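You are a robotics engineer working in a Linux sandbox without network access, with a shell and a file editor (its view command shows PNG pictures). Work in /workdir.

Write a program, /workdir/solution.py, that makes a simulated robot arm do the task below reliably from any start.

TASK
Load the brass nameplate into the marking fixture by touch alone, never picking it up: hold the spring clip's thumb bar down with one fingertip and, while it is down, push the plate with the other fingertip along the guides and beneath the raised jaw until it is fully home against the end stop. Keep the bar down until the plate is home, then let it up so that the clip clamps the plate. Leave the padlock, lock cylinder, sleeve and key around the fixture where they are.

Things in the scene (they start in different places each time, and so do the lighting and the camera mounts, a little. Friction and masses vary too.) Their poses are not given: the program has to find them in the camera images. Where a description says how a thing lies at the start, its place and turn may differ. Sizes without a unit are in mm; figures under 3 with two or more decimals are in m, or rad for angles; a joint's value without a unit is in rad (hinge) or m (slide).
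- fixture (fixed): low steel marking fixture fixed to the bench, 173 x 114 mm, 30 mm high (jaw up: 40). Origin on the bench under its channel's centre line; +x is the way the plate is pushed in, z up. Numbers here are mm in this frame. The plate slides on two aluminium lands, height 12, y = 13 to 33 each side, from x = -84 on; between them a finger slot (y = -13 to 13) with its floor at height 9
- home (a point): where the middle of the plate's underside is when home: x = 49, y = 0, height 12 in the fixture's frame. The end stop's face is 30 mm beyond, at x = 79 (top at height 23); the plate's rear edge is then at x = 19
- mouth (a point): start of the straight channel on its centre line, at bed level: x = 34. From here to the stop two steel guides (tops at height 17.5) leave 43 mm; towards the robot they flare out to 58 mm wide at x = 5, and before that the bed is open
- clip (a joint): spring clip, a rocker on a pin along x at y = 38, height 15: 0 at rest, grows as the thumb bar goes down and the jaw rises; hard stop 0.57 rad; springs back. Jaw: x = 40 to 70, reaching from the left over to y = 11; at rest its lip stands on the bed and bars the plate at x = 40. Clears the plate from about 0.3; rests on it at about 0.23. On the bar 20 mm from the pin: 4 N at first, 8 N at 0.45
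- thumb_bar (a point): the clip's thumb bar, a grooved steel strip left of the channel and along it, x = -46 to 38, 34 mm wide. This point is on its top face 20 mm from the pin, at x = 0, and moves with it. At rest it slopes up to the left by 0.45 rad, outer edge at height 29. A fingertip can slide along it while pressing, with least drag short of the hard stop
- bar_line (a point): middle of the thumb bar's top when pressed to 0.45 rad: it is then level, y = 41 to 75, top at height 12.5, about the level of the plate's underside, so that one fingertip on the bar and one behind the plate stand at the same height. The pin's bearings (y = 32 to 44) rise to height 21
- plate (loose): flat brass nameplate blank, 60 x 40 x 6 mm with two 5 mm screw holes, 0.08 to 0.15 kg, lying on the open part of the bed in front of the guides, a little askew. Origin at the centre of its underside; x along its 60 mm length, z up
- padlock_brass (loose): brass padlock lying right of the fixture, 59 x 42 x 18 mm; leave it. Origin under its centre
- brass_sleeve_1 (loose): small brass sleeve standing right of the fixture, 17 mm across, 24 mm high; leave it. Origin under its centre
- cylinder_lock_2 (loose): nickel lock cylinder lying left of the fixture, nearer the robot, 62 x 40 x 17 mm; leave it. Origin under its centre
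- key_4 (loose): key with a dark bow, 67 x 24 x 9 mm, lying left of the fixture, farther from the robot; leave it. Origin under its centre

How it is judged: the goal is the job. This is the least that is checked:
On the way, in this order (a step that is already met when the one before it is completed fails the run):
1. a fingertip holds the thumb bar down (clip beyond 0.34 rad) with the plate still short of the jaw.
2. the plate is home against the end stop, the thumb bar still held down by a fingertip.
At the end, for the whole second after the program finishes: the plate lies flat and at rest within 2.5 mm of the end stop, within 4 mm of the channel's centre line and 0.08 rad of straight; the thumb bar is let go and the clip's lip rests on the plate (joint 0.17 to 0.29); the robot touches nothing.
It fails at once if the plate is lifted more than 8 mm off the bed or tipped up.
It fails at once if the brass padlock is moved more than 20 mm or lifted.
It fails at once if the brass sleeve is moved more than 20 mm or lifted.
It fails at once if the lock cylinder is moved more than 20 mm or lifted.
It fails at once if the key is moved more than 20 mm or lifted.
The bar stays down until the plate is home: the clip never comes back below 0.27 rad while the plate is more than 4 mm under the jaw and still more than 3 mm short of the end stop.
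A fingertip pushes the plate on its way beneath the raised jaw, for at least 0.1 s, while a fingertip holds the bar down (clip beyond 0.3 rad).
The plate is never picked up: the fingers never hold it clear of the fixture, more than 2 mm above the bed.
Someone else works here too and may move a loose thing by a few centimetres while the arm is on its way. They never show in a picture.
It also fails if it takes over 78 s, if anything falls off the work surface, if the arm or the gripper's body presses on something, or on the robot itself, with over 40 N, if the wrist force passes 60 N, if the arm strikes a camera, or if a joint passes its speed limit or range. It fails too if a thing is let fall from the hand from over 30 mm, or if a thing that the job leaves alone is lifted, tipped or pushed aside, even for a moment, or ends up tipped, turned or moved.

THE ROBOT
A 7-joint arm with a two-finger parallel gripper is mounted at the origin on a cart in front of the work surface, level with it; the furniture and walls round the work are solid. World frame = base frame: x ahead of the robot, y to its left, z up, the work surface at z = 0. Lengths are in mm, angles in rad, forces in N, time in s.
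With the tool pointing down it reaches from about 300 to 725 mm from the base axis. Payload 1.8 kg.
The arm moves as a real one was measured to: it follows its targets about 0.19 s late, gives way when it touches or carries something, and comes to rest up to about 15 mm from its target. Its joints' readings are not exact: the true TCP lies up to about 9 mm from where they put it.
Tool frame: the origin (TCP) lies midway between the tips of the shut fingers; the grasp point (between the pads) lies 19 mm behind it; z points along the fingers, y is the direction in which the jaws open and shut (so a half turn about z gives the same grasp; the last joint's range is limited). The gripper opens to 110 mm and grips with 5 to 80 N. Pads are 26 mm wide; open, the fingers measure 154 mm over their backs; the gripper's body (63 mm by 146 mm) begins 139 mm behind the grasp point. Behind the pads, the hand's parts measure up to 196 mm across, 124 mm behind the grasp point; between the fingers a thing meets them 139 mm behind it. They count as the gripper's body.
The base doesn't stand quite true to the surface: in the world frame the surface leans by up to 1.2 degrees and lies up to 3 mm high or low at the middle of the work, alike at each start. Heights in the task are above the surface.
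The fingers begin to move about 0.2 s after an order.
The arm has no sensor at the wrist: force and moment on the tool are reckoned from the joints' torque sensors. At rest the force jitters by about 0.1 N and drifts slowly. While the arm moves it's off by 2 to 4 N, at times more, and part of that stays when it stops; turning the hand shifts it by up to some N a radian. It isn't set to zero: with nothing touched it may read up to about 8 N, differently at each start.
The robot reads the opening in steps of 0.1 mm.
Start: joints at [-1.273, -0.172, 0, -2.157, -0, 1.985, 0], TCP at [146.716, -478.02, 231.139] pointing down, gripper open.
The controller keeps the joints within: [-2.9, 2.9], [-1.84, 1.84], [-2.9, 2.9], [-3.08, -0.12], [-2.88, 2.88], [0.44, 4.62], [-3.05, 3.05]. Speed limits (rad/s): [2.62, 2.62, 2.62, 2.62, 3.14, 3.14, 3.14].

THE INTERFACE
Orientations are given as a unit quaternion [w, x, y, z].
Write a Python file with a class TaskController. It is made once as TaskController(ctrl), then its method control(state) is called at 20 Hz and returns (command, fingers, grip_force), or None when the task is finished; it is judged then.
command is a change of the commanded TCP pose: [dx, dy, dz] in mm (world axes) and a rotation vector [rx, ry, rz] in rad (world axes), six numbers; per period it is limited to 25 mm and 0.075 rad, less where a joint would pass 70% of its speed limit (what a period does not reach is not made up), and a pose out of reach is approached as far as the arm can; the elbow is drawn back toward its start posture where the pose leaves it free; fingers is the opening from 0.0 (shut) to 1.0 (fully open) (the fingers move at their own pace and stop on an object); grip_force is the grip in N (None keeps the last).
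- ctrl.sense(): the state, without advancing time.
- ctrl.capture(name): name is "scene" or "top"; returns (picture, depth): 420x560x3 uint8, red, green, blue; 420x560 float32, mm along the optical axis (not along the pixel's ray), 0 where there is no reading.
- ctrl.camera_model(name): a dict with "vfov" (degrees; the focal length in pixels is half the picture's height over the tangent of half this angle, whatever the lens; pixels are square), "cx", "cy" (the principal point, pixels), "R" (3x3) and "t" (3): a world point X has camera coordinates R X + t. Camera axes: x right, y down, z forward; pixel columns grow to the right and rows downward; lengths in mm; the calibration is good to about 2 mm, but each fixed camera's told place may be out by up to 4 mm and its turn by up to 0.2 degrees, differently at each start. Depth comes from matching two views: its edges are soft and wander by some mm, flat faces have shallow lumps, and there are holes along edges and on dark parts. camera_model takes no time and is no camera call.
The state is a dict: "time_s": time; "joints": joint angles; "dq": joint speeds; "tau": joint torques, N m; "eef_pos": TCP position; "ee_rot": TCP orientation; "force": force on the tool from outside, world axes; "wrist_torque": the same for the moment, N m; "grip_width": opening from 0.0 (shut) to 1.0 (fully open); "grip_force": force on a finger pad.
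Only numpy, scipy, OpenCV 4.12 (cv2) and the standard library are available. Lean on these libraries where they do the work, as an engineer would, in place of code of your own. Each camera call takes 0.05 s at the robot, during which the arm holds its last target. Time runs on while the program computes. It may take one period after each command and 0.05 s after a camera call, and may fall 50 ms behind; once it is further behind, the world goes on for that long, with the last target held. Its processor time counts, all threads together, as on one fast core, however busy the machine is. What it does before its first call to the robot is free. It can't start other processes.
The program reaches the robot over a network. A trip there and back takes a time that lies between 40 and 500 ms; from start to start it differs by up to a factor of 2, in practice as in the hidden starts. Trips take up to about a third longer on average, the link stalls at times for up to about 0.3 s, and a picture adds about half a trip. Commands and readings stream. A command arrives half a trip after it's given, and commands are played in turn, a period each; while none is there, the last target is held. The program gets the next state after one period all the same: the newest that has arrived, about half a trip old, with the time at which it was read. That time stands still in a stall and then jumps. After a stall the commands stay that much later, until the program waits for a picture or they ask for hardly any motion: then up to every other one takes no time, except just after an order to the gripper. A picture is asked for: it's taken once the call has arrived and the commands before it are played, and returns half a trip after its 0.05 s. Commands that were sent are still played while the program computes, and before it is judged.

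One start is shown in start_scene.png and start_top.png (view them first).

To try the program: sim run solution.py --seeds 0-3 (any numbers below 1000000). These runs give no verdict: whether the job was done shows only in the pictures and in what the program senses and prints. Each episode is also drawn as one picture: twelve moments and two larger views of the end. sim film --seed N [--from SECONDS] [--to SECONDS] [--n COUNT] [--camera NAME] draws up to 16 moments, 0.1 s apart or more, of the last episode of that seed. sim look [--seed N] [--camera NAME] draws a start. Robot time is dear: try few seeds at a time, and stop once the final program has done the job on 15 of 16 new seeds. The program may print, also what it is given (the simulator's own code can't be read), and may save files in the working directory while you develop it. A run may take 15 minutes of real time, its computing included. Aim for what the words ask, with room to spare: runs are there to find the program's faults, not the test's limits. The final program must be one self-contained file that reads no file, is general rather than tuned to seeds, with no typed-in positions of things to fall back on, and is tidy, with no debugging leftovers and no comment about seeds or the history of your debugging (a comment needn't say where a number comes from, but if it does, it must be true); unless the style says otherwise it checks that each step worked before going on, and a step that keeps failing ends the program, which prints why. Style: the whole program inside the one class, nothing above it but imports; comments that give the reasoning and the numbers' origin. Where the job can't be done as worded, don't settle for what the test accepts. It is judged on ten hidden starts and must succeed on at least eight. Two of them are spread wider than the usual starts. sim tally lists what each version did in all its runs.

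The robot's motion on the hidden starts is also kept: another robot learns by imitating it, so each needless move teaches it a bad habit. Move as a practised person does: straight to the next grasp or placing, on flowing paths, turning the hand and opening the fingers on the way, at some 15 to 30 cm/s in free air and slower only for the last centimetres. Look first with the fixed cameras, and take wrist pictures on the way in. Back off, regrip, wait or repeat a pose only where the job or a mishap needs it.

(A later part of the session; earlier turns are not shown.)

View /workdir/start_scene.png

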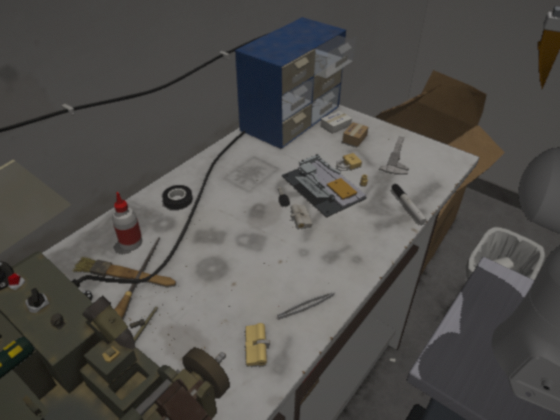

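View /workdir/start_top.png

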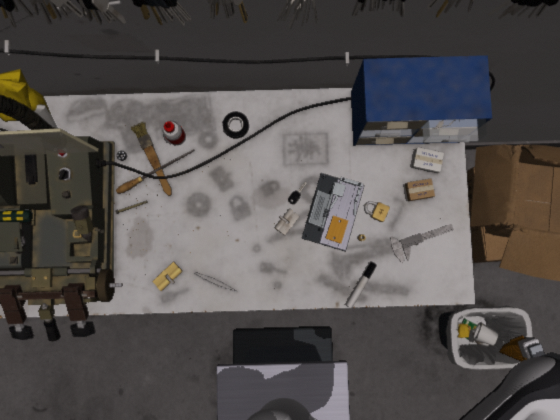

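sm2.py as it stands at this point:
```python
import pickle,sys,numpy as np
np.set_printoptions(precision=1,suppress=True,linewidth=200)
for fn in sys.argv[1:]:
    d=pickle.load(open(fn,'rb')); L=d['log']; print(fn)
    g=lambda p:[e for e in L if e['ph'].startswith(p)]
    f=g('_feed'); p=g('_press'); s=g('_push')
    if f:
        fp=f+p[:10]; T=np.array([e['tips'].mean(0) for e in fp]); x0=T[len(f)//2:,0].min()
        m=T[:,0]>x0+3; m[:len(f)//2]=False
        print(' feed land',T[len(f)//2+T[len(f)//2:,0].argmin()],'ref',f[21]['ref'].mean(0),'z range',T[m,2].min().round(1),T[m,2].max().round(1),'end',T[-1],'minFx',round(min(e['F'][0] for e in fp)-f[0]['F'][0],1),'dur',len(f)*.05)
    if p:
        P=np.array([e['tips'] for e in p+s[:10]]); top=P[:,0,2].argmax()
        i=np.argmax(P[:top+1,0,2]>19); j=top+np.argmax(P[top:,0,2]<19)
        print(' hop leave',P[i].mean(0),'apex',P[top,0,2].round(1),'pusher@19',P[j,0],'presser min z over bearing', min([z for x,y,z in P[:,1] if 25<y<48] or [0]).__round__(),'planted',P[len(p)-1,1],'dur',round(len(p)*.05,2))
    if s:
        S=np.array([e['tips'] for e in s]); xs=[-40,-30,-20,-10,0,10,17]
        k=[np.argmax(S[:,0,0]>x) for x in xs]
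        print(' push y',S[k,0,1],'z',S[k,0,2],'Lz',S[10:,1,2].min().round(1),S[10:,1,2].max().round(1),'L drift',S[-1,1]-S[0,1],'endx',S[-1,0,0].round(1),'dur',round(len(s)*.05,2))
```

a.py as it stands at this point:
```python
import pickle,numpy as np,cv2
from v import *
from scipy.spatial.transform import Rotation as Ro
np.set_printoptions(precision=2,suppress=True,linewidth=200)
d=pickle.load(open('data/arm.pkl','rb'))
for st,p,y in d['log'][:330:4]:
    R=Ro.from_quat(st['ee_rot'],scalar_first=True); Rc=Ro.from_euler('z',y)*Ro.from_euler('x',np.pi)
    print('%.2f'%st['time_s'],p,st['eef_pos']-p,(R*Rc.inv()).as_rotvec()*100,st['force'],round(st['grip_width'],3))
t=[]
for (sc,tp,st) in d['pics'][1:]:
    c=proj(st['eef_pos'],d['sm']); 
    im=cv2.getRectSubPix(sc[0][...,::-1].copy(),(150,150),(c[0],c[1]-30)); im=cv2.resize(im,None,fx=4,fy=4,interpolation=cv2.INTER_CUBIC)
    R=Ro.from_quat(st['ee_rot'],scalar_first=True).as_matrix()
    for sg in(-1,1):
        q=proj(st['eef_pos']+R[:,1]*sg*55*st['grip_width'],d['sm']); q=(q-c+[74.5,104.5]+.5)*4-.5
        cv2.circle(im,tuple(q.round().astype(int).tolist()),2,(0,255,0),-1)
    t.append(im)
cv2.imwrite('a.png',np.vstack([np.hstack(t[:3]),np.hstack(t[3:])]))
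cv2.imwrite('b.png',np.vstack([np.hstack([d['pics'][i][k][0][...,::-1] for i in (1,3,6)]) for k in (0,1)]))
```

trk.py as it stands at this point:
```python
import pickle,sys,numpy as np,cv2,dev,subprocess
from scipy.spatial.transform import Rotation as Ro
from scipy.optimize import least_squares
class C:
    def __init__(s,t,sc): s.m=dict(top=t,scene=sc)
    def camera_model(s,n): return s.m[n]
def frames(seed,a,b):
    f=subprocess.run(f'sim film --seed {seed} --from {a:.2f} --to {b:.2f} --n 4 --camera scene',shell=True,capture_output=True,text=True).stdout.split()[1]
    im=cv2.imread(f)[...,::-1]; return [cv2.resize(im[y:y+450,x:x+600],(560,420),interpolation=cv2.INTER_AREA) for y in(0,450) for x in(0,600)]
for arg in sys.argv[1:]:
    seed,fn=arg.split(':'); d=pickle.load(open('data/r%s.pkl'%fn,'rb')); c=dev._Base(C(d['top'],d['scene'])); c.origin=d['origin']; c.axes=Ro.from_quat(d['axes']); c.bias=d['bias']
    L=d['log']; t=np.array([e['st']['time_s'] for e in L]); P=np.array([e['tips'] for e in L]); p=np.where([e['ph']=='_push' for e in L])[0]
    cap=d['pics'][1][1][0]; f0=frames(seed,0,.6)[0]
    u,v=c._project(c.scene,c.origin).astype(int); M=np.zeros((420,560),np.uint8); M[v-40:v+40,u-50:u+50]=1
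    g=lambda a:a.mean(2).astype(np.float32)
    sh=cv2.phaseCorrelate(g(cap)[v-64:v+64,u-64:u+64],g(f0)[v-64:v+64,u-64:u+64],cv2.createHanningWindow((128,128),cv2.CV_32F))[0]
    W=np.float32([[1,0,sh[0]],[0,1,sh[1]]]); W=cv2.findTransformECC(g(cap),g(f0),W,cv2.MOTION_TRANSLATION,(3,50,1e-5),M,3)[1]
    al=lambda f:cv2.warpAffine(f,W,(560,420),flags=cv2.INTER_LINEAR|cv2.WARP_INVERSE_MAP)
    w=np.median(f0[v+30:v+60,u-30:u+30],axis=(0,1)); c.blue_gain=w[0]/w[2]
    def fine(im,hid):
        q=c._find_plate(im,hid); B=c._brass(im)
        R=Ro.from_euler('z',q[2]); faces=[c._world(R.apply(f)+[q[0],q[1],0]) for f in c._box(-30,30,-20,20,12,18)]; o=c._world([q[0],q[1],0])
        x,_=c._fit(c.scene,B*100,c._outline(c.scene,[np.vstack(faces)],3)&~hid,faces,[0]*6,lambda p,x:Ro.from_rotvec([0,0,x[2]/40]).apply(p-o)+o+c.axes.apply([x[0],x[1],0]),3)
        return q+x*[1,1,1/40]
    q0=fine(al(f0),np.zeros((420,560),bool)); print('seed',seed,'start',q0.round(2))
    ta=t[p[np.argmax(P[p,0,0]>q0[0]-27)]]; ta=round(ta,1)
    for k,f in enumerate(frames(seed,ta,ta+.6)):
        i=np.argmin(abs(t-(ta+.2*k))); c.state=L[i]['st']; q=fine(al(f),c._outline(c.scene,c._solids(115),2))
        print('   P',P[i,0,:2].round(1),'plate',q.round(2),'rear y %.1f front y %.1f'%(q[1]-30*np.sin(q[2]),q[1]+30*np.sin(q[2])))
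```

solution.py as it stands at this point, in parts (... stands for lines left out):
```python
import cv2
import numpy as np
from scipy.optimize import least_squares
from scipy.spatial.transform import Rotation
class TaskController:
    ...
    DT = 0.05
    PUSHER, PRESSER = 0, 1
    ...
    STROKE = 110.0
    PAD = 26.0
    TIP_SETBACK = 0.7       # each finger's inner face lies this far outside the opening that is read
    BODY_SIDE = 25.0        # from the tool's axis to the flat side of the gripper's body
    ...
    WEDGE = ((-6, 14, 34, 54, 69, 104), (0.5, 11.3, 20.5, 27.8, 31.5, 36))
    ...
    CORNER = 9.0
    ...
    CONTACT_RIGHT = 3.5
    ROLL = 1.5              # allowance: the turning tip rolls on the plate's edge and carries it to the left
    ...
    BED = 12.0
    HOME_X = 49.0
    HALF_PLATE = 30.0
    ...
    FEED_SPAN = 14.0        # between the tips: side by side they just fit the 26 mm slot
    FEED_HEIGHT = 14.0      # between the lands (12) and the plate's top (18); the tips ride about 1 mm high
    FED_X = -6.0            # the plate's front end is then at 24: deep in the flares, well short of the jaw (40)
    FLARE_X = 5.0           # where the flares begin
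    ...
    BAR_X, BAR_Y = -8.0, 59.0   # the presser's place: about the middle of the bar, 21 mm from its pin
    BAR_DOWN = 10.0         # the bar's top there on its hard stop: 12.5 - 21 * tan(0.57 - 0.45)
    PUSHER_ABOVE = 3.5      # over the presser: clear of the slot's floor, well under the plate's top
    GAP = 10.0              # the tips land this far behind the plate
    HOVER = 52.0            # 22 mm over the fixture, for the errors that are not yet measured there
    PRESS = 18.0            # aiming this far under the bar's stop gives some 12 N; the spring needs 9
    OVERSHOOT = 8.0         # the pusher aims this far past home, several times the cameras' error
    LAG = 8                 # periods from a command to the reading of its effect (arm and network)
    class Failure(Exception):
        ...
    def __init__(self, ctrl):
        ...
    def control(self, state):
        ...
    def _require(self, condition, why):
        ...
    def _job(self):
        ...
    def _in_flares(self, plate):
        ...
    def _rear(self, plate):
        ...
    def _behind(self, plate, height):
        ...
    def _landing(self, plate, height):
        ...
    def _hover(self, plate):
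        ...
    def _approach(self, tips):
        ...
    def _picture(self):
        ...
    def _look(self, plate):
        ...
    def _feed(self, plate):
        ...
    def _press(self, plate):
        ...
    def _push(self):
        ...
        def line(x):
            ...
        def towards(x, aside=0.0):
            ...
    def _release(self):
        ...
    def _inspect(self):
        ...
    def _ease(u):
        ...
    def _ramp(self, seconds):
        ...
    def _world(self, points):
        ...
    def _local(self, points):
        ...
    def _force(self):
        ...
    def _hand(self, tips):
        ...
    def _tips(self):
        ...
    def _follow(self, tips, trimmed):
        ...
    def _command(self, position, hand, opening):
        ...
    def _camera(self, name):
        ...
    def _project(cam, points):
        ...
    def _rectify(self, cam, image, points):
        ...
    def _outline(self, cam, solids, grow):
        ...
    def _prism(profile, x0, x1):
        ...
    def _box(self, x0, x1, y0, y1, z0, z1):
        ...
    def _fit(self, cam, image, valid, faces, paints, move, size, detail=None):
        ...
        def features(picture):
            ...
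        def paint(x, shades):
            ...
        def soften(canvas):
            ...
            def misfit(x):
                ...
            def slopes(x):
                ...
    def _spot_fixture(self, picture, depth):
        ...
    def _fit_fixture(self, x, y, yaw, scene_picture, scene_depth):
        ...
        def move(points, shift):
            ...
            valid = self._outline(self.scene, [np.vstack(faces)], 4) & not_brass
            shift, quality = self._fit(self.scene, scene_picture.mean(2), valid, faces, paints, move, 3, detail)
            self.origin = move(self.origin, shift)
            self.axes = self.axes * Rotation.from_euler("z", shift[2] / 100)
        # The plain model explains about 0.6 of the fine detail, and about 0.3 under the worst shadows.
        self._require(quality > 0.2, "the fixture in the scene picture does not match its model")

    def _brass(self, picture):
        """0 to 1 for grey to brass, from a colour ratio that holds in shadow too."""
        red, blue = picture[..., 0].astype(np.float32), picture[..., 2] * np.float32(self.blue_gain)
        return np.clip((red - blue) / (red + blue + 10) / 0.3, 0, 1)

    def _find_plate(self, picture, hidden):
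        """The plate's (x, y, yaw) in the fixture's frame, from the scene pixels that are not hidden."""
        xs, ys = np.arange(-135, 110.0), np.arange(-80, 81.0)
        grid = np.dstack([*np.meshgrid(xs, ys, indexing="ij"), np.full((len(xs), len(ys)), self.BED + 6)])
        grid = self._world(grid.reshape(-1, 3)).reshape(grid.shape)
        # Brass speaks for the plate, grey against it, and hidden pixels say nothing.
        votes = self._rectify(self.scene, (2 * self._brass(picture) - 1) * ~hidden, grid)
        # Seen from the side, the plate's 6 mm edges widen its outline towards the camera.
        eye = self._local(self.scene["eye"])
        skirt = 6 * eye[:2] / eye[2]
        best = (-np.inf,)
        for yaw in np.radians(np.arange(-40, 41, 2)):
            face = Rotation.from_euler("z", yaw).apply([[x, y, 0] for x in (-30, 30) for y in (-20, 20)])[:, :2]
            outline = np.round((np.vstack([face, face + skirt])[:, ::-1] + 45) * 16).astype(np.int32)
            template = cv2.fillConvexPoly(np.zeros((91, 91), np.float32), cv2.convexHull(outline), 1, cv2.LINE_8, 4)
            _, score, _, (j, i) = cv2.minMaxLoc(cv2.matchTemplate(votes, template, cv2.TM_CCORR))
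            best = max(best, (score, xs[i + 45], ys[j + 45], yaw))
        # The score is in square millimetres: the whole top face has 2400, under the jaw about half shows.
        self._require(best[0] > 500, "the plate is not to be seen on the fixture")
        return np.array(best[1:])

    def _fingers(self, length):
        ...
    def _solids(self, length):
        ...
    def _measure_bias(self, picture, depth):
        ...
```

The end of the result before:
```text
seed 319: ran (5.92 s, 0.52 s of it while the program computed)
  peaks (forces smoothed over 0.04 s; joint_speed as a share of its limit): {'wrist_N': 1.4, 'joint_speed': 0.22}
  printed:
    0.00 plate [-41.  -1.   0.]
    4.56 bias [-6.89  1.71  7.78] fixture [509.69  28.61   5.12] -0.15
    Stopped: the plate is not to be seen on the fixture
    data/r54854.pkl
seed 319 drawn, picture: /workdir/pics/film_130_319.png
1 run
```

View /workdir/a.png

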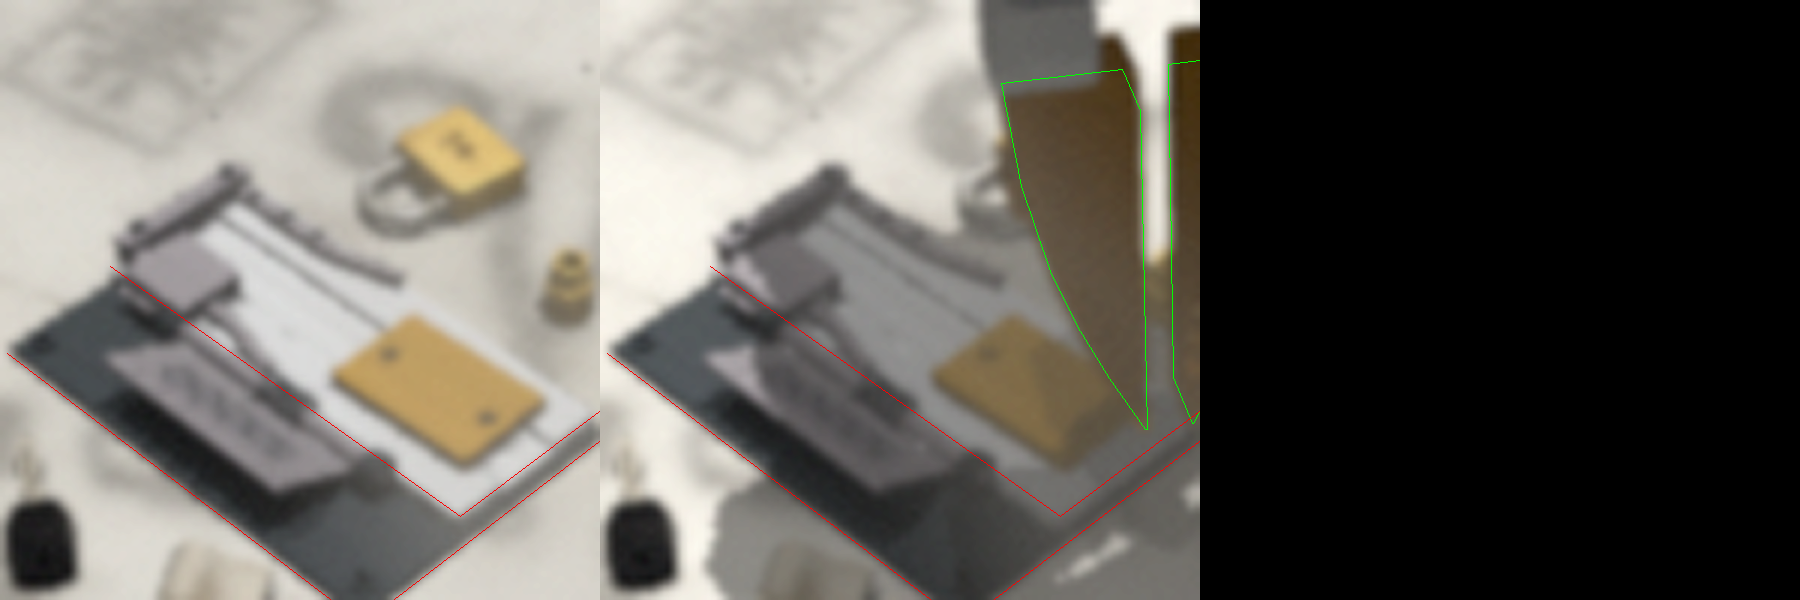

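```bash
cd /workdir && cp solution.py prev.py && python3 - <<'E'
s=open('solution.py').read()
def rep(a,b,n=1):
    global s
    assert s.count(a)==n,(a,s.count(a)); s=s.replace(a,b)
rep('''        # Brass speaks for the plate, grey against it, and hidden pixels say nothing.
        votes = self._rectify(self.scene, (2 * self._brass(picture) - 1) * ~hidden, grid)
''','''        # Haze on the lens pales the brass, most of all in shadow, so the colour is scaled by what the
        # brassiest 600 square millimetres over the bed reach; a third of the usual is the least believed.
        brass, shown = self._rectify(self.scene, np.dstack([self._brass(picture), ~hidden]), grid).transpose(2, 0, 1)
        level = max(np.sort((brass * (shown > 0.99))[:, abs(ys) < 30], axis=None)[-600], 1 / 3)
        # Brass speaks for the plate, grey against it, and hidden pixels say nothing.
        votes = np.float32((2 * np.minimum(brass / level, 1) - 1) * shown)
''')
open('solution.py','w').write(s)
E
cat > haze.py <<'E'
import pickle,sys,glob,os,numpy as np,cv2,solution,prev
from scipy.spatial.transform import Rotation as Ro
np.set_printoptions(precision=2,suppress=True,linewidth=220)
class C:
    def __init__(s,t,sc): s.m=dict(top=t,scene=sc)
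    def camera_model(s,n): return s.m[n]
def hz(im,c,a,off):
    u,v=c._project(c.scene,c._world([-40,0,12]))+off; V,U=np.mgrid[:420,:560]; w=(a*np.exp(-((U-u)**2+(V-v)**2)/2/35**2))[...,None]
    return np.uint8(im*(1-w)+w*np.median(im[150:300,200:400],axis=(0,1))*.65)
for fn in sorted(glob.glob('data/r*.pkl'),key=os.path.getmtime)[::-1][:13]:
    d=pickle.load(open(fn,'rb'))
    if len(d['pics'])<3 or not any(e['ph']=='_approach' for e in d['log']): continue
    print(fn)
    for M in (prev,solution):
        row=[]
        for a in (0,.45,.65):
            c=M.TaskController(C(d['top'],d['scene'])); c.origin=d['origin']; c.axes=Ro.from_quat(d['axes']); c.bias=d['bias']
            im=d['pics'][1][1][0]; u,v=c._project(c.scene,c.origin).astype(int); w=np.median(im[v-60:v+60,u-70:u+70],axis=(0,1)); c.blue_gain=w[0]/w[2]
            for k in (2,-1)[:len(d['pics'])-2]:
                c.state=d['pics'][k][2]; h=c._outline(c.scene,c._solids(115),2)
                if k<0: h|=c._outline(c.scene,[c._world(np.vstack(c._box(40,70,11,41,16,32)))],1)
                try: row.append('%4d %3d %5.2f'%tuple(c._find_plate(hz(d['pics'][k][1][0],c,a,(10,0) if k>0 else (-25,-20)),h)))
                except c.Failure: row.append('   ---------  ')
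            row.append('|')
        print('  ',M.__name__[:4],' '.join(row))
E
python3 haze.py; awk 'length>120' solution.py
```

```text
data/r54854.pkl
   prev    ---------   |    ---------   |    ---------   |
   solu  -42  -2  0.00 |  -42  -2  0.00 |  -42  -3  0.07 |
data/r44737.pkl
   prev  -46  -3 -0.07   48   0 -0.07 |  -47  -4 -0.07   50   2 -0.03 |    ---------      ---------   |
   solu  -46  -3 -0.07   48   0 -0.07 |  -47  -4 -0.07   49   1 -0.07 |  -46  -4 -0.03   49   1 -0.07 |
data/r66716.pkl
   prev  -43   1 -0.03   50   0  0.00 |  -43   1 -0.03    ---------   |    ---------      ---------   |
   solu  -43   1 -0.03   50   0  0.00 |  -43   1 -0.03   50   1  0.00 |  -43   1 -0.03   50   1  0.00 |
data/r62820.pkl
   prev  -42  -5  0.07   50   0 -0.03 |  -43  -5  0.07   51   2  0.00 |    ---------      ---------   |
   solu  -42  -5  0.07   50   0 -0.03 |  -43  -5  0.07   50   1  0.00 |  -42  -5  0.07   50   1  0.00 |
data/r66984.pkl
   prev  -34  -4  0.00   49   0  0.00 |  -35  -5  0.00    ---------   |    ---------      ---------   |
   solu  -34  -4  0.00   49   0  0.00 |  -35  -5  0.00   50   1  0.00 |  -34  -4  0.00   50   1  0.00 |
data/r69497.pkl
   prev  -45   0 -0.07   48   1  0.00 |    ---------      ---------   |    ---------      ---------   |
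   solu  -45   0 -0.07   48   1  0.00 |  -45   0 -0.07   49   2  0.00 |  -44   0 -0.07   49   2  0.00 |
data/r42568.pkl
   prev  -42   2  0.03   50   0 -0.03 |    ---------      ---------   |    ---------      ---------   |
   solu  -42   2  0.03   50   0 -0.03 |  -42   2  0.07   51   0 -0.03 |  -41   2  0.07   51   0 -0.03 |
data/r72101.pkl
   prev  -35  -2  0.00   51  -1 -0.03 |  -35  -3  0.00   52   0 -0.03 |    ---------      ---------   |
   solu  -35  -2  0.00   51  -1 -0.03 |  -35  -3  0.00   52   0 -0.03 |  -34  -3  0.03   52   0 -0.03 |
data/r48531.pkl
   prev  -41  -4 -0.07   48   1 -0.03 |  -42  -4 -0.07   49   3  0.00 |    ---------      ---------   |
   solu  -41  -4 -0.07   48   1 -0.03 |  -42  -4 -0.07   48   2  0.00 |  -42  -4 -0.07   48   2  0.00 |
data/r46710.pkl
   prev  -42   2  0.00   49  -1  0.00 |  -43   0  0.00   50   0  0.00 |    ---------      ---------   |
   solu  -42   2  0.00   49  -1  0.00 |  -43   1  0.00   50   0  0.00 |  -42   1  0.00   50   0  0.00 |
data/r69904.pkl
   prev  -37   4  0.07   49   0 -0.03 |  -37   4  0.07   50   2 -0.03 |    ---------      ---------   |
   solu  -37   4  0.07   49   0 -0.03 |  -37   4  0.07   50   1 -0.03 |  -36   4  0.07   50   1 -0.03 |
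data/r61306.pkl
   prev  -35   0 -0.03   50   0  0.03 |    ---------      ---------   |    ---------      ---------   |
   solu  -35   0 -0.03   50   0  0.03 |  -35   0 -0.03   50   0  0.03 |  -35   0 -0.03   50   0  0.03 |
```

```bash
cd /workdir && cat > haze2.py <<'E'
exec(open('haze.py').read().split('for fn in')[0])
for fn in sorted(glob.glob('data/r*.pkl'),key=os.path.getmtime)[::-1][:10]:
    d=pickle.load(open(fn,'rb')); row=[]; ref=None
    g=solution.TaskController(C(d['top'],d['scene'])); g.origin=d['origin']; g.axes=Ro.from_quat(d['axes'])
    for a,off in ((0,(0,0)),(.5,(25,0)),(.5,(10,-40)),(.5,(-25,-10))):
        c=solution.TaskController(C(d['top'],d['scene']))
        try:
            c.empty_scene=hz(d['pics'][1][1][0],g,a,off); c._fit_fixture(*c._spot_fixture(*d['pics'][0][1]),c.empty_scene,d['pics'][1][1][1])
            c.state=d['pics'][2][2]; c._measure_bias(hz(d['pics'][2][1][0],g,a,off),d['pics'][2][1][1]); t=c._tips().mean(0)
            if ref is None: ref=t
            else: row.append(str((t-ref).round(1)))
        except c.Failure as e: row.append(str(e))
    print(fn,*row)
E
python3 haze2.py; cat solution.py wrap.txt > dev.py; sim run dev.py --seeds 319 | tee o.txt; python3 sm2.py $(grep -o 'data/r.*pkl' o.txt)
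```

```text
data/r54854.pkl the hand is not to be seen in the scene picture [-0.4 -3.4  9.6] [-0.2 -4.3 12. ]
data/r44737.pkl [ 0.3 -0.   0.5] [-0.3  0.  -0.1] [-0.1 -0.2  0.7]
data/r66716.pkl [ 0.8 -2.4  9.5] [-0.1  0.  -0. ] [ 0.3 -0.1  0.6]
data/r62820.pkl [ 0.1 -0.5  1.2] [-0.1 -0.  -0.3] [ 0.1 -0.3  0.3]
data/r66984.pkl [ 0.3 -0.3  1.7] [ 0.1 -0.6  1.6] [ 0.  -0.3  1.2]
data/r69497.pkl [ 0.1 -0.1  0.9] [-0.3 -0.  -0.4] [ 0.1 -0.2 -0.3]
data/r42568.pkl [0.3 0.  1. ] [0.2 0.2 0.3] [ 0.4 -0.2  1. ]
data/r72101.pkl [-0.4 -0.1  1.9] [-0.5 -0.1  0.2] [-0.2 -0.   0.7]
data/r48531.pkl [ 0.2 -0.1  0. ] [-0.1  0.1 -0.1] [-0.2  0.1  0.3]
data/r46710.pkl [0.3 0.1 0.1] [-0.2 -0.1 -0.5] [ 0.  -0.1  0.4]
seed 319: ran (14.57 s, 0.52 s of it while the program computed)
  peaks (forces smoothed over 0.04 s; joint_speed as a share of its limit): {'wrist_N': 21.46, 'joint_speed': 0.31}
  printed:
    0.00 plate [-41.  -1.   0.]
    4.56 bias [-6.89  1.71  7.78] fixture [509.69  28.61   5.12] -0.15
    4.56 plate [-42.  -2.   0.]
    13.21 plate [50.    1.   -0.03]
    The plate is home under the clip, seen at x = 50, y = 1 mm.
    data/r54854.pkl
seed 319 drawn, picture: /workdir/pics/film_131_319.png
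1 run
data/r54854.pkl
 feed land [-82.2  -0.3  22.1] ref [-81.  -1.  14.] z range 13.5 15.8 end [-32.9   1.1  14.4] minFx -3.0 dur 2.4000000000000004
 hop leave [-30.6  -1.   20.6] apex 40.8 pusher@19 [-44.9   3.2  18.6] presser min z over bearing 40 planted [-8.6 57.6 14.3] dur 2.1
 push y [3.5 3.2 2.6 3.6 4.6 5.3 5. ] z [14.9 15.6 16.3 16.6 16.7 16.4 16.5] Lz 11.4 12.4 L drift [-1.5  4.5 -0.4] endx 21.1 dur 2.0
```

```bash
cd /workdir && cp solution.py prev.py && python3 - <<'E'
s=open('solution.py').read()
def rep(a,b,n=1):
    global s
    assert s.count(a)==n,(a,s.count(a)); s=s.replace(a,b)
a=s.index("    def _brass(self"); b=s.index("    def _find_plate")
s=s[:a]+'''    def _brass(self, picture):
        """0 to 1 for grey to brass or orange, from a colour ratio that holds in shadow too."""
        red, blue = picture[..., 0].astype(np.float32), picture[..., 2] * np.float32(self.blue_gain)
        ratio = np.clip((red - blue) / (red + blue + 10), 0, 0.3)
        # Clear brass reaches 0.3, but haze on the lens pales it. So the ratio is scaled by the most that is
        # reached within 6 pixels, though never by less than 0.1, which no grey part comes near.
        level = cv2.blur(cv2.dilate(cv2.medianBlur(ratio, 3), np.ones((13, 13))), (7, 7))
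        return np.minimum(ratio / np.maximum(level, 0.1), 1)

'''+s[b:]
a=s.index("        # Haze on the lens pales the brass, most"); b=s.index("        # Seen from the side, the plate")
s=s[:a]+'''        # Brass speaks for the plate, grey against it, and hidden pixels say nothing.
        votes = self._rectify(self.scene, (2 * self._brass(picture) - 1) * ~hidden, grid)
'''+s[b:]
open('cand.py','w').write(s)
E
sed 's/import pickle,sys,glob,os,numpy as np,cv2,solution,prev/import pickle,sys,glob,os,numpy as np,cv2,prev,cand as solution/' haze.py > hazec.py; sed 's/haze.py/hazec.py/' haze2.py > haze2c.py; python3 hazec.py | grep -v prev; python3 haze2c.py
python3 - <<'E'
exec(open('/workdir/hazec.py').read().split('for fn in')[0])
T=[]
for f in ('54854','66716','72101'):
    d=pickle.load(open('data/r%s.pkl'%f,'rb')); c=solution.TaskController(C(d['top'],d['scene'])); c.origin=d['origin']; c.axes=Ro.from_quat(d['axes'])
    im=d['pics'][1][1][0]; u,v=c._project(c.scene,c.origin).astype(int); c._fit_fixture(*c._spot_fixture(*d['pics'][0][1]),*d['pics'][1][1])
    T.append(np.vstack([cv2.resize(np.uint8(255*c._brass(p))[v-80:v+50,u-60:u+80],None,fx=3,fy=3) for p in (d['pics'][2][1][0],hz(d['pics'][2][1][0],c,.5,(25,0)))]))
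cv2.imwrite('a.png',np.hstack(T))
E
```

View /workdir/a.png

```text
data/r54854.pkl
   cand  -42  -2  0.00   50   1 -0.03 |  -42  -3  0.00   50   1  0.00 |  -42  -3  0.00   50   1  0.00 |
data/r44737.pkl
   cand  -46  -3 -0.07   48   0 -0.07 |  -47  -4 -0.07   49   1 -0.07 |  -47  -4 -0.07   49   1 -0.07 |
data/r66716.pkl
   cand  -43   1 -0.03   50   0  0.00 |  -43   1 -0.03   51   1  0.00 |  -43   1 -0.03   51   1  0.00 |
data/r62820.pkl
   cand  -42  -5  0.07   50   0 -0.03 |  -43  -5  0.07   50   1  0.00 |  -43  -5  0.07   50   2  0.00 |
data/r66984.pkl
   cand  -34  -4  0.00   49   0  0.00 |  -35  -5  0.00   50   1  0.00 |  -34  -4  0.00   50   1  0.00 |
data/r69497.pkl
   cand  -45   0 -0.07   48   1  0.00 |  -45   0 -0.07   49   2  0.00 |  -45   0 -0.07   49   2  0.00 |
data/r42568.pkl
   cand  -42   2  0.03   50   0 -0.03 |  -42   2  0.03   50   1  0.00 |  -41   2  0.07   51   1  0.00 |
data/r72101.pkl
   cand  -35  -2  0.00   51  -1 -0.03 |  -35  -3  0.00   52   0 -0.03 |  -35  -3  0.03   52   0 -0.03 |
data/r48531.pkl
   cand  -41  -4 -0.07   48   1 -0.03 |  -42  -4 -0.07   49   2  0.00 |  -42  -4 -0.07   48   3  0.00 |
data/r46710.pkl
   cand  -42   2  0.00   49  -1  0.00 |  -43   1  0.00   50   0  0.00 |  -43   1  0.00   50   0  0.00 |
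data/r69904.pkl
   cand  -37   4  0.07   49   0 -0.03 |  -37   4  0.07   50   1 -0.03 |  -37   4  0.07   50   2 -0.03 |
data/r61306.pkl
   cand  -35   0 -0.03   50   0  0.03 |  -35   0 -0.03   50   0  0.03 |  -35  -1 -0.03   50   0  0.03 |
data/r54854.pkl [ 0.2 -0.1  0.6] [-0.3 -0.   0. ] [-0.4  0.1  0.4]
data/r44737.pkl [0.2 0.  0.4] [-0.3  0.1 -0.2] [-0.1 -0.2  0.7]
data/r66716.pkl [0.1 0.2 1. ] [-0.2  0.1 -0.4] [ 0.5 -0.2  0.3]
data/r62820.pkl [ 0.  -0.2  0.9] [-0.3  0.1 -0.8] [-0.  -0.2  0.1]
data/r66984.pkl [ 0.3 -0.2  1.6] [-0.1 -0.4  1. ] [-0.  -0.2  1.1]
data/r69497.pkl [ 0.  -0.1  0.6] [-0.3 -0.2 -0.4] [-0.   0.2  0. ]
data/r42568.pkl [-0.  -0.   0.6] [ 0.   0.1 -0. ] [ 0.3 -0.2  0.5]
data/r72101.pkl [-0.6 -0.1  1.2] [-0.7  0.2 -0.6] [-0.2 -0.   0.2]
data/r48531.pkl [0.  0.1 0. ] [-0.2 -0.1 -0.5] [-0.1 -0.1  0.3]
data/r46710.pkl [0.3 0.1 0.1] [-0.2 -0.1 -0.6] [-0.1 -0.1  0.4]
```

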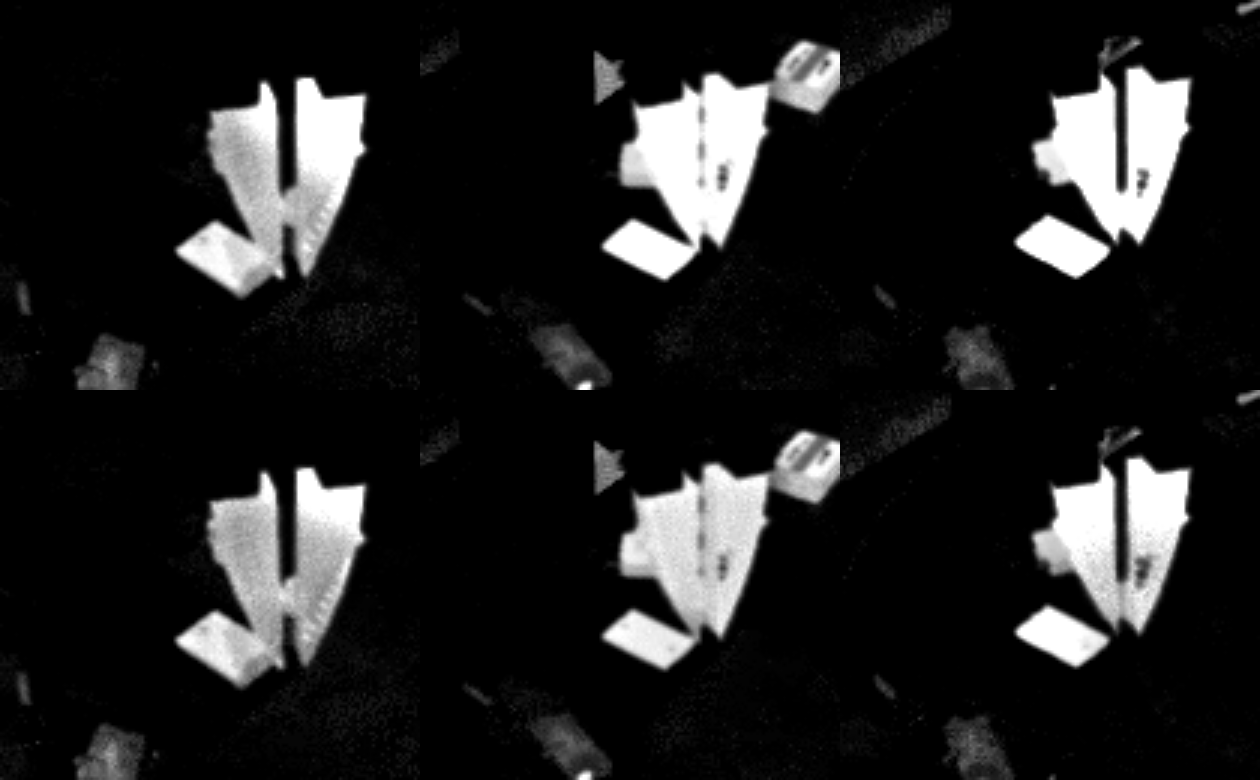

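```bash
cd /workdir && sed -i 's/though never by less than 0.1, which no grey part comes near./though never by less than 0.1, so that grey stays grey./' cand.py && cat > reg.py <<'E'
exec(open('hazec.py').read().split('for fn in')[0])
import time
print(open('off5.py').read()[:700])
for fn in sorted(glob.glob('data/*.pkl')):
    d=pickle.load(open(fn,'rb'))
    if not isinstance(d,dict) or 'pics' not in d or len(d['pics'])<2: continue
    o=[]
    try:
      for M in (prev,solution):
        c=M.TaskController(C(d['top'],d['scene'])); c.empty_scene=d['pics'][1][1][0]; c._fit_fixture(*c._spot_fixture(*d['pics'][0][1]),*d['pics'][1][1])
        p=c._find_plate(c.empty_scene,np.zeros((420,560),bool)); b=np.zeros(3)
        if len(d['pics'])>2:
            c.state=d['pics'][2][2]
            try: c._measure_bias(*d['pics'][2][1]); b=c.bias
            except c.Failure: b=b+99
        o.append(np.r_[c.origin[:2],c.axes.as_rotvec()[2]*100,p,b])
      print(fn,(o[1]-o[0]).round(1))
    except Exception as e: print(fn,M.__name__,repr(e)[:80])
E
python3 reg.py
```

```text
import pickle,glob,os,sys,time,numpy as np,cv2,importlib
from multiprocessing import Pool
cv2.setNumThreads(1)
solution=importlib.import_module(sys.argv[1])
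np.set_printoptions(precision=2,suppress=True,linewidth=200)
class C:
    def __init__(s,t,sc): s.m=dict(top=t,scene=sc)
    def camera_model(s,n): return s.m[n]
class T(solution.TaskController):
    def _fit(s,*a): r=super()._fit(*a); s.q=r[1]; return r
    def _require(s,c,w):
        if w.startswith('the fixture is not'): s.sc=sys._getframe(1).f_locals['best'][0]
def shadow(im,c,rng):
    n=cv2.GaussianBlur(rng.normal(size=(420,560)),(0,0),16); m=cv2.GaussianBlur((n>np.median(n[c[1]-30:c[1]+30,c[0]-40:c[0]+40])).astype(float),(0,0),.8
data/arm.pkl prev KeyError('top')
data/r34159.pkl [ 0.   0.   0.   0.   0.   0.  -0.   0.1 -0.2]
data/r42568.pkl [-0.2 -0.1  0.   0.   1.  -0.   0.  -0.   0. ]
data/r44737.pkl [0. 0. 0. 0. 0. 0. 0. 0. 0.]
data/r46710.pkl [ 0.  0.  0.  0.  0.  0.  0.  0. -0.]
data/r48531.pkl [0. 0. 0. 0. 0. 0. 0. 0. 0.]
data/r54854.pkl [-0.2 -0.  -0.   0.   0.   0.  -0.2  0.2 -1.1]
data/r58811.pkl [-0.   0.  -0.   0.   0.   0.   0.1 -0.   0.1]
data/r61306.pkl [-0.1  0.1 -0.5  0.  -1.   0.  -0.1  0.1 -0.3]
data/r62820.pkl [0. 0. 0. 0. 0. 0. 0. 0. 0.]
data/r63440.pkl [-0.   0.  -0.   0.   0.   0.  -0.1  0.1 -0.4]
data/r66716.pkl [-0.  0. -0.  0.  0.  0.  0.  0. -0.]
data/r66984.pkl [0. 0. 0. 0. 0. 0. 0. 0. 0.]
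data/r68356.pkl [ 0.1 -0.   0.1  0.   0.   0.  -0.1  0.1 -0.2]
data/r69497.pkl [ 0.  0.  0.  0.  0.  0. -0.  0. -0.]
data/r69904.pkl [ 0.1 -0.1  0.1  0.   0.   0.   0.   0.   0.1]
data/r71981.pkl [0. 0. 0. 0. 0. 0. 0. 0. 0.]
data/r72101.pkl [0. 0. 0. 0. 0. 0. 0. 0. 0.]
data/r74957.pkl [ 0.1 -0.1  0.3  0.   1.  -0.   0.   0.  -0. ]
data/r78323.pkl [-0.  -0.1 -0.   0.   0.   0.  -0.  -0.   0. ]
```

```bash
cd /workdir && cp cand.py solution.py && awk 'length>120' solution.py; python3 - <<'E'
import re
s=open('/workdir/solution.py').read()
for n in set(re.findall(r'^    ([A-Z_]+)\b',s,re.M))|set(re.findall(r'def (_\w+)',s)):
    if 'self.'+n not in s and n!='__init__': print('unused',n)
E
grep -n -i "seed\|debug\|open(" solution.py; sim run solution.py --seeds 321-326 | grep -v drawn
```

```text
seed 321: ran (14.92 s, 0.44 s of it while the program computed)
  peaks (forces smoothed over 0.04 s; joint_speed as a share of its limit): {'wrist_N': 20.99, 'joint_speed': 0.31}
  printed:
    The plate is home under the clip, seen at x = 49, y = 1 mm.
seed 322: ran (14.89 s, 0.46 s of it while the program computed)
  peaks (forces smoothed over 0.04 s; joint_speed as a share of its limit): {'wrist_N': 22.4, 'joint_speed': 0.31}
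  printed:
    The plate is home under the clip, seen at x = 50, y = 0 mm.
seed 323: ran (14.54 s, 0.42 s of it while the program computed)
  peaks (forces smoothed over 0.04 s; joint_speed as a share of its limit): {'wrist_N': 20.23, 'joint_speed': 0.31}
  printed:
    The plate is home under the clip, seen at x = 50, y = 0 mm.
seed 324: ran (13.83 s, 0.44 s of it while the program computed)
  peaks (forces smoothed over 0.04 s; joint_speed as a share of its limit): {'wrist_N': 21.2, 'joint_speed': 0.31}
  printed:
    The plate is home under the clip, seen at x = 50, y = 1 mm.
seed 325: ran (15.5 s, 0.42 s of it while the program computed)
  peaks (forces smoothed over 0.04 s; joint_speed as a share of its limit): {'wrist_N': 19.39, 'joint_speed': 0.31}
  printed:
    The plate is home under the clip, seen at x = 50, y = 0 mm.
seed 326: ran (15.18 s, 0.43 s of it while the program computed)
  peaks (forces smoothed over 0.04 s; joint_speed as a share of its limit): {'wrist_N': 18.39, 'joint_speed': 0.31}
  printed:
    The plate is home under the clip, seen at x = 50, y = 0 mm.
6 run
```

```bash
cd /workdir && sim run solution.py --seeds 327-331 | grep -v drawn
```

```text
seed 327: ran (15.58 s, 0.46 s of it while the program computed)
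  peaks (forces smoothed over 0.04 s; joint_speed as a share of its limit): {'wrist_N': 30.4, 'joint_speed': 0.3}
  printed:
    The plate is home under the clip, seen at x = 51, y = 0 mm.
seed 328: ran (15.17 s, 0.42 s of it while the program computed)
  peaks (forces smoothed over 0.04 s; joint_speed as a share of its limit): {'wrist_N': 19.76, 'joint_speed': 0.31}
  printed:
    The plate is home under the clip, seen at x = 50, y = 0 mm.
seed 329: ran (14.62 s, 0.47 s of it while the program computed)
  peaks (forces smoothed over 0.04 s; joint_speed as a share of its limit): {'wrist_N': 18.67, 'joint_speed': 0.3}
  printed:
    The plate is home under the clip, seen at x = 49, y = 0 mm.
seed 330: ran (14.87 s, 0.45 s of it while the program computed)
  peaks (forces smoothed over 0.04 s; joint_speed as a share of its limit): {'wrist_N': 18.83, 'joint_speed': 0.31}
  printed:
    The plate is home under the clip, seen at x = 51, y = 0 mm.
seed 331: ran (14.78 s, 0.45 s of it while the program computed)
  peaks (forces smoothed over 0.04 s; joint_speed as a share of its limit): {'wrist_N': 24.0, 'joint_speed': 0.31}
  printed:
    The plate is home under the clip, seen at x = 50, y = 0 mm.
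5 run
```

```bash
cd /workdir && sim run solution.py --seeds 332-336 | grep -v drawn; sim tally | tail -8; sim film --seed 327 --from 6 --to 13.5 --n 16
```

```text
seed 332: ran (15.78 s, 0.47 s of it while the program computed)
  peaks (forces smoothed over 0.04 s; joint_speed as a share of its limit): {'wrist_N': 20.98, 'joint_speed': 0.31}
  printed:
    The plate is home under the clip, seen at x = 50, y = 0 mm.
seed 333: ran (14.73 s, 0.46 s of it while the program computed)
  peaks (forces smoothed over 0.04 s; joint_speed as a share of its limit): {'wrist_N': 20.58, 'joint_speed': 0.31}
  printed:
    The plate is home under the clip, seen at x = 49, y = -1 mm.
seed 334: ran (14.57 s, 0.43 s of it while the program computed)
  peaks (forces smoothed over 0.04 s; joint_speed as a share of its limit): {'wrist_N': 19.17, 'joint_speed': 0.31}
  printed:
    The plate is home under the clip, seen at x = 50, y = -1 mm.
seed 335: ran (14.72 s, 0.45 s of it while the program computed)
  peaks (forces smoothed over 0.04 s; joint_speed as a share of its limit): {'wrist_N': 19.64, 'joint_speed': 0.31}
  printed:
    The plate is home under the clip, seen at x = 50, y = 0 mm.
seed 336: ran (15.84 s, 0.42 s of it while the program computed)
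  peaks (forces smoothed over 0.04 s; joint_speed as a share of its limit): {'wrist_N': 28.08, 'joint_speed': 0.31}
  printed:
    The plate is home under the clip, seen at x = 50, y = 0 mm.
5 run
version 29, solution.py: 4 runs, on seeds 300-303; peak wrist force 22 N, highest fall 0 mm, largest shift of a thing to be left alone 0 mm
version 30, solution.py: 6 runs, on seeds 304-309; peak wrist force 24 N, highest fall 0 mm, largest shift of a thing to be left alone 0 mm
version 31, dev.py: 2 runs, on seeds 304,308; peak wrist force 25 N, highest fall 0 mm, largest shift of a thing to be left alone 0 mm
version 32, dev.py: 4 runs, on seeds 106,204,304,308; peak wrist force 22 N, highest fall 0 mm, largest shift of a thing to be left alone 0 mm
version 33, solution.py: 11 runs, on seeds 310-320; peak wrist force 24 N, highest fall 0 mm, largest shift of a thing to be left alone 0 mm
version 34, dev.py: 1 runs, on seeds 319; peak wrist force 1 N, highest fall 0 mm, largest shift of a thing to be left alone 0 mm
version 35, dev.py: 1 runs, on seeds 319; peak wrist force 22 N, highest fall 0 mm, largest shift of a thing to be left alone 0 mm
version 36, solution.py as it stands: 16 runs, on seeds 321-336; peak wrist force 30 N, highest fall 0 mm, largest shift of a thing to be left alone 0 mm
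picture: /workdir/pics/part_46_327.png
```

```bash
cd /workdir && sim tally | head -32 | cut -c1-200; python3 -c "
import cv2,numpy as np,glob
T=[]
for s in range(321,337):
    f=sorted(glob.glob('pics/film_*_%d.png'%s))[-1]; im=cv2.imread(f)[675:,600:]
    h=cv2.cvtColor(im,cv2.COLOR_BGR2HSV)
    t=cv2.resize(im[140:320,180:400],None,fx=2,fy=2,interpolation=cv2.INTER_CUBIC); cv2.putText(t,str(s),(5,20),0,.7,(0,0,255),2); T.append(t)
cv2.imwrite('a.png',np.vstack([np.hstack(T[i:i+4]) for i in range(0,16,4)]))"
```

View /workdir/a.png

View /workdir/pics/part_46_327.png

```text
versions 1-24: 97 runs
version 25, fb.py: 1 runs, on seeds 106; peak wrist force 19 N, highest fall 0 mm, largest shift of a thing to be left alone 0 mm
version 26, fa.py: 2 runs, on seeds 205,207; peak wrist force 22 N, highest fall 0 mm, largest shift of a thing to be left alone 0 mm
version 27, fa.py: 1 runs, on seeds 7; peak wrist force 19 N, highest fall 0 mm, largest shift of a thing to be left alone 0 mm
version 28, fb.py: 1 runs, on seeds 3; peak wrist force 22 N, highest fall 0 mm, largest shift of a thing to be left alone 0 mm
version 29, solution.py: 4 runs, on seeds 300-303; peak wrist force 22 N, highest fall 0 mm, largest shift of a thing to be left alone 0 mm
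version 30, solution.py: 6 runs, on seeds 304-309; peak wrist force 24 N, highest fall 0 mm, largest shift of a thing to be left alone 0 mm
version 31, dev.py: 2 runs, on seeds 304,308; peak wrist force 25 N, highest fall 0 mm, largest shift of a thing to be left alone 0 mm
version 32, dev.py: 4 runs, on seeds 106,204,304,308; peak wrist force 22 N, highest fall 0 mm, largest shift of a thing to be left alone 0 mm
version 33, solution.py: 11 runs, on seeds 310-320; peak wrist force 24 N, highest fall 0 mm, largest shift of a thing to be left alone 0 mm
version 34, dev.py: 1 runs, on seeds 319; peak wrist force 1 N, highest fall 0 mm, largest shift of a thing to be left alone 0 mm
version 35, dev.py: 1 runs, on seeds 319; peak wrist force 22 N, highest fall 0 mm, largest shift of a thing to be left alone 0 mm
version 36, solution.py as it stands: 16 runs, on seeds 321-336; peak wrist force 30 N, highest fall 0 mm, largest shift of a thing to be left alone 0 mm
```

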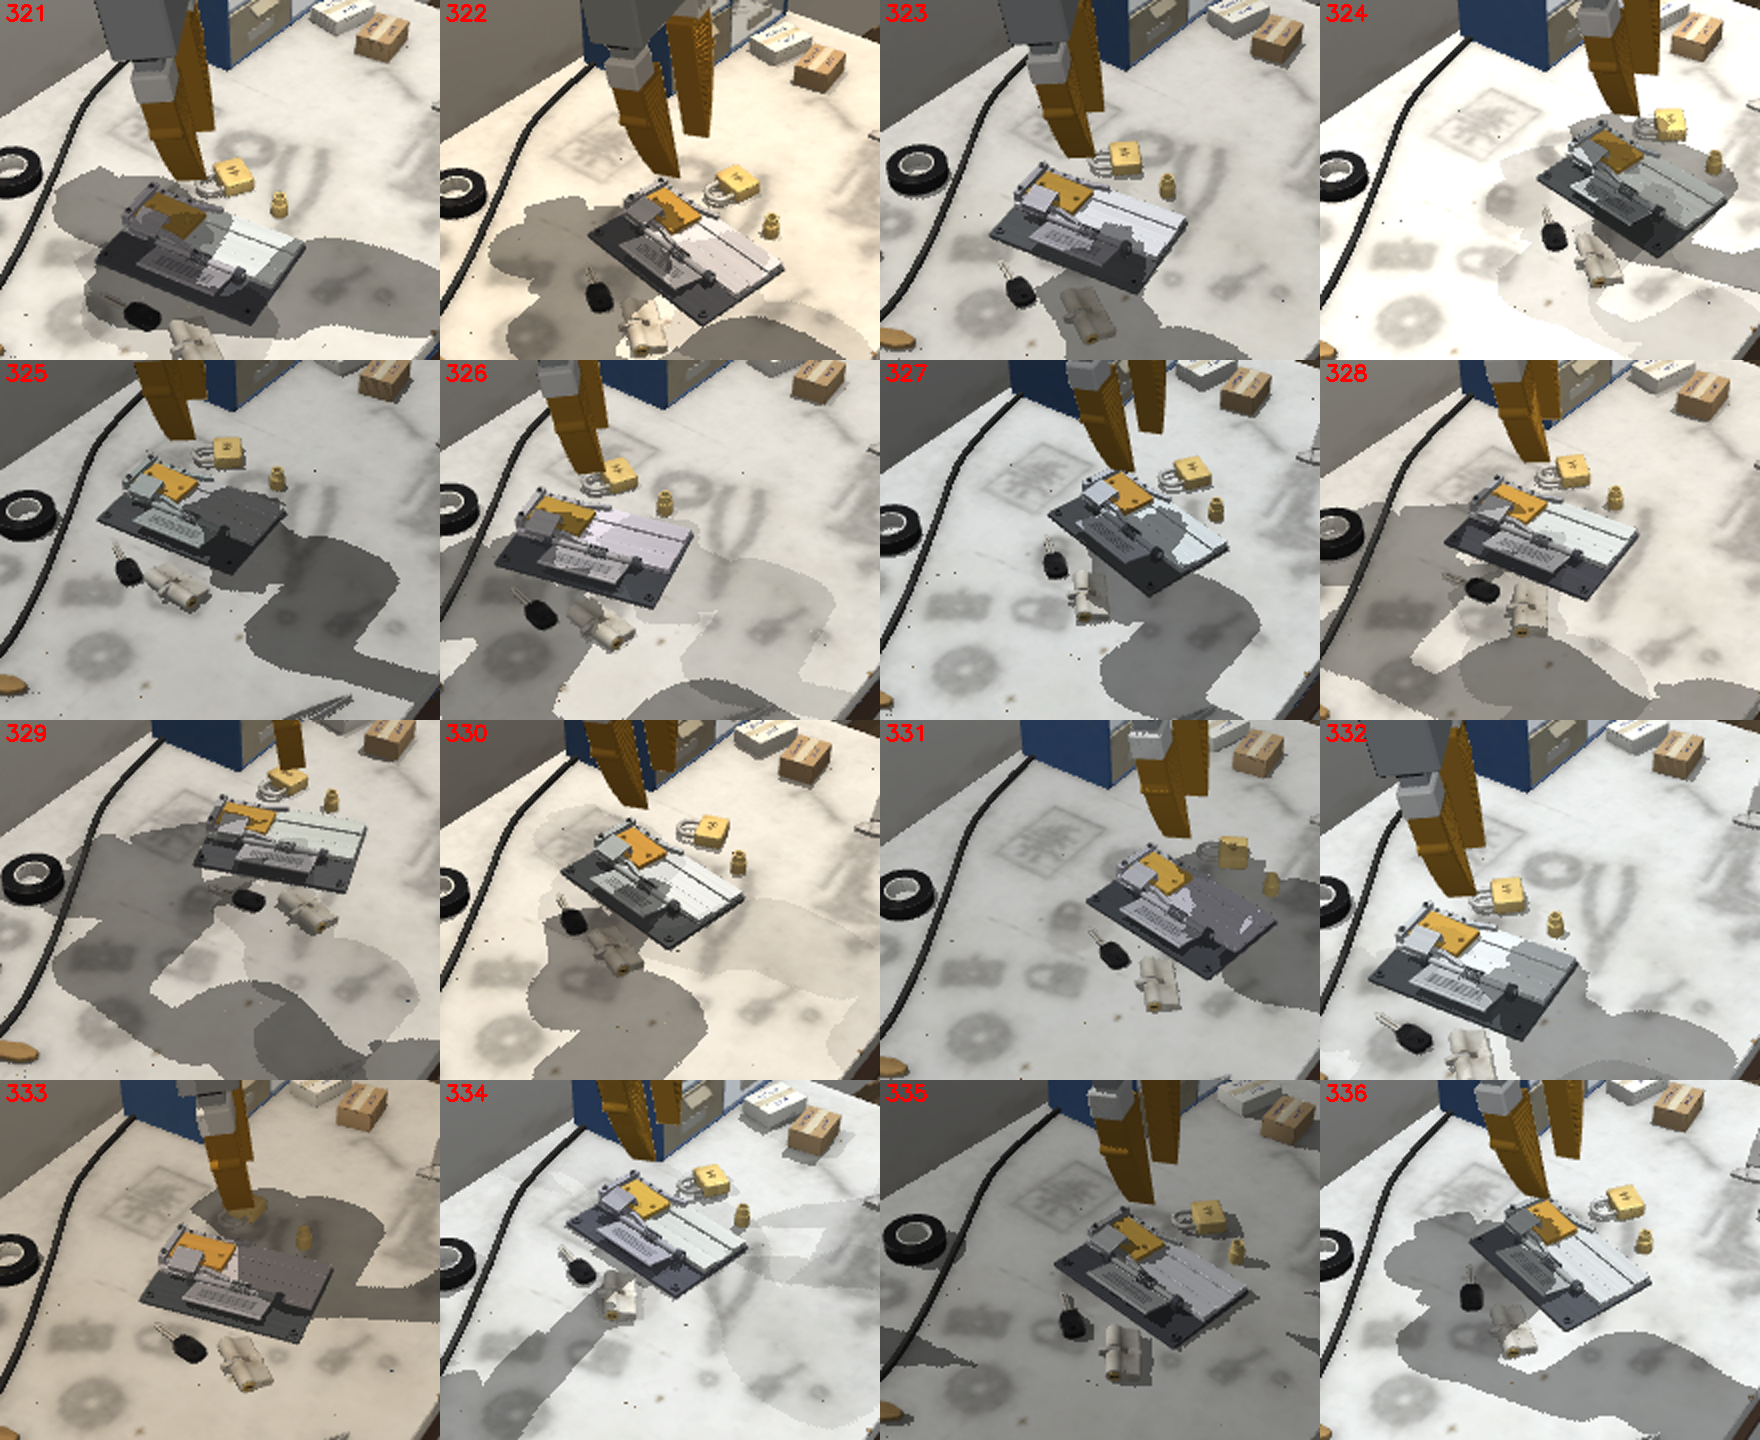

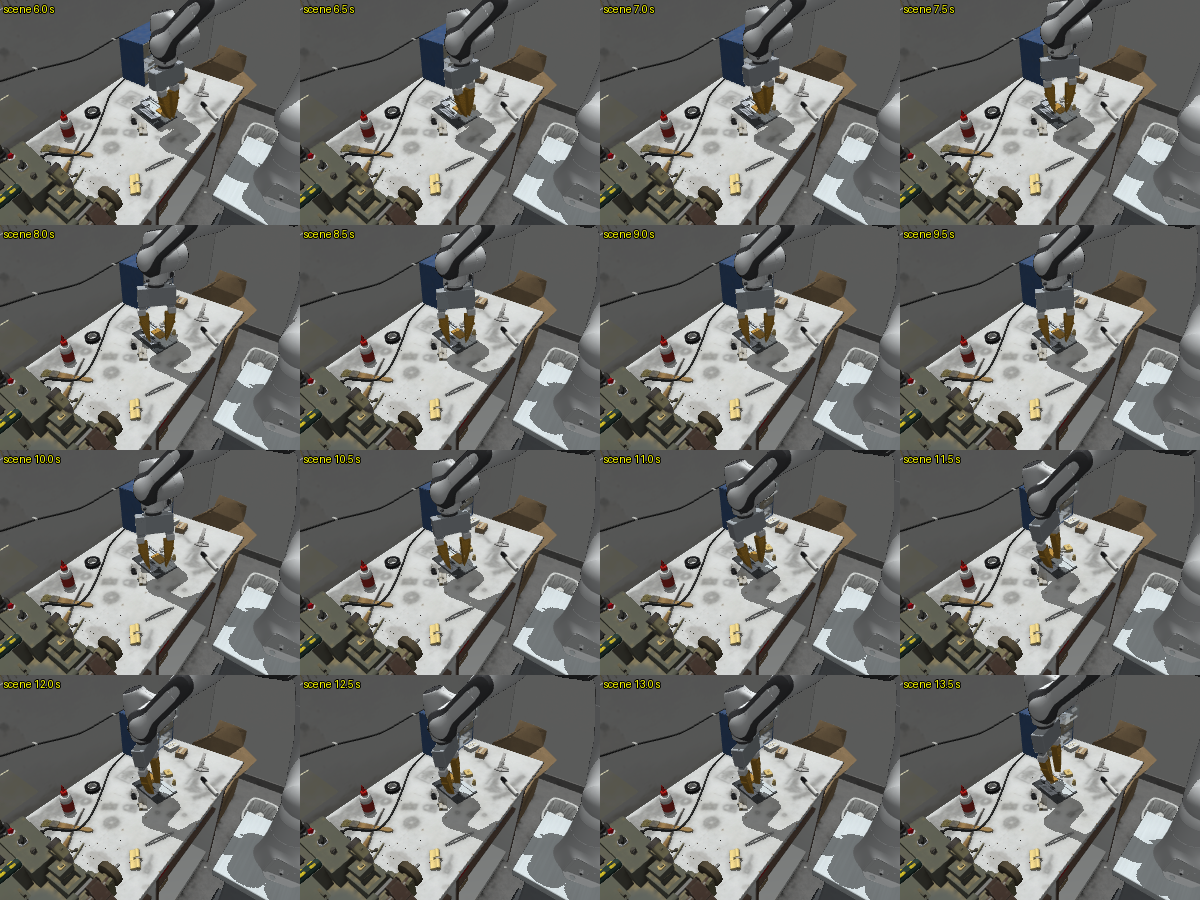

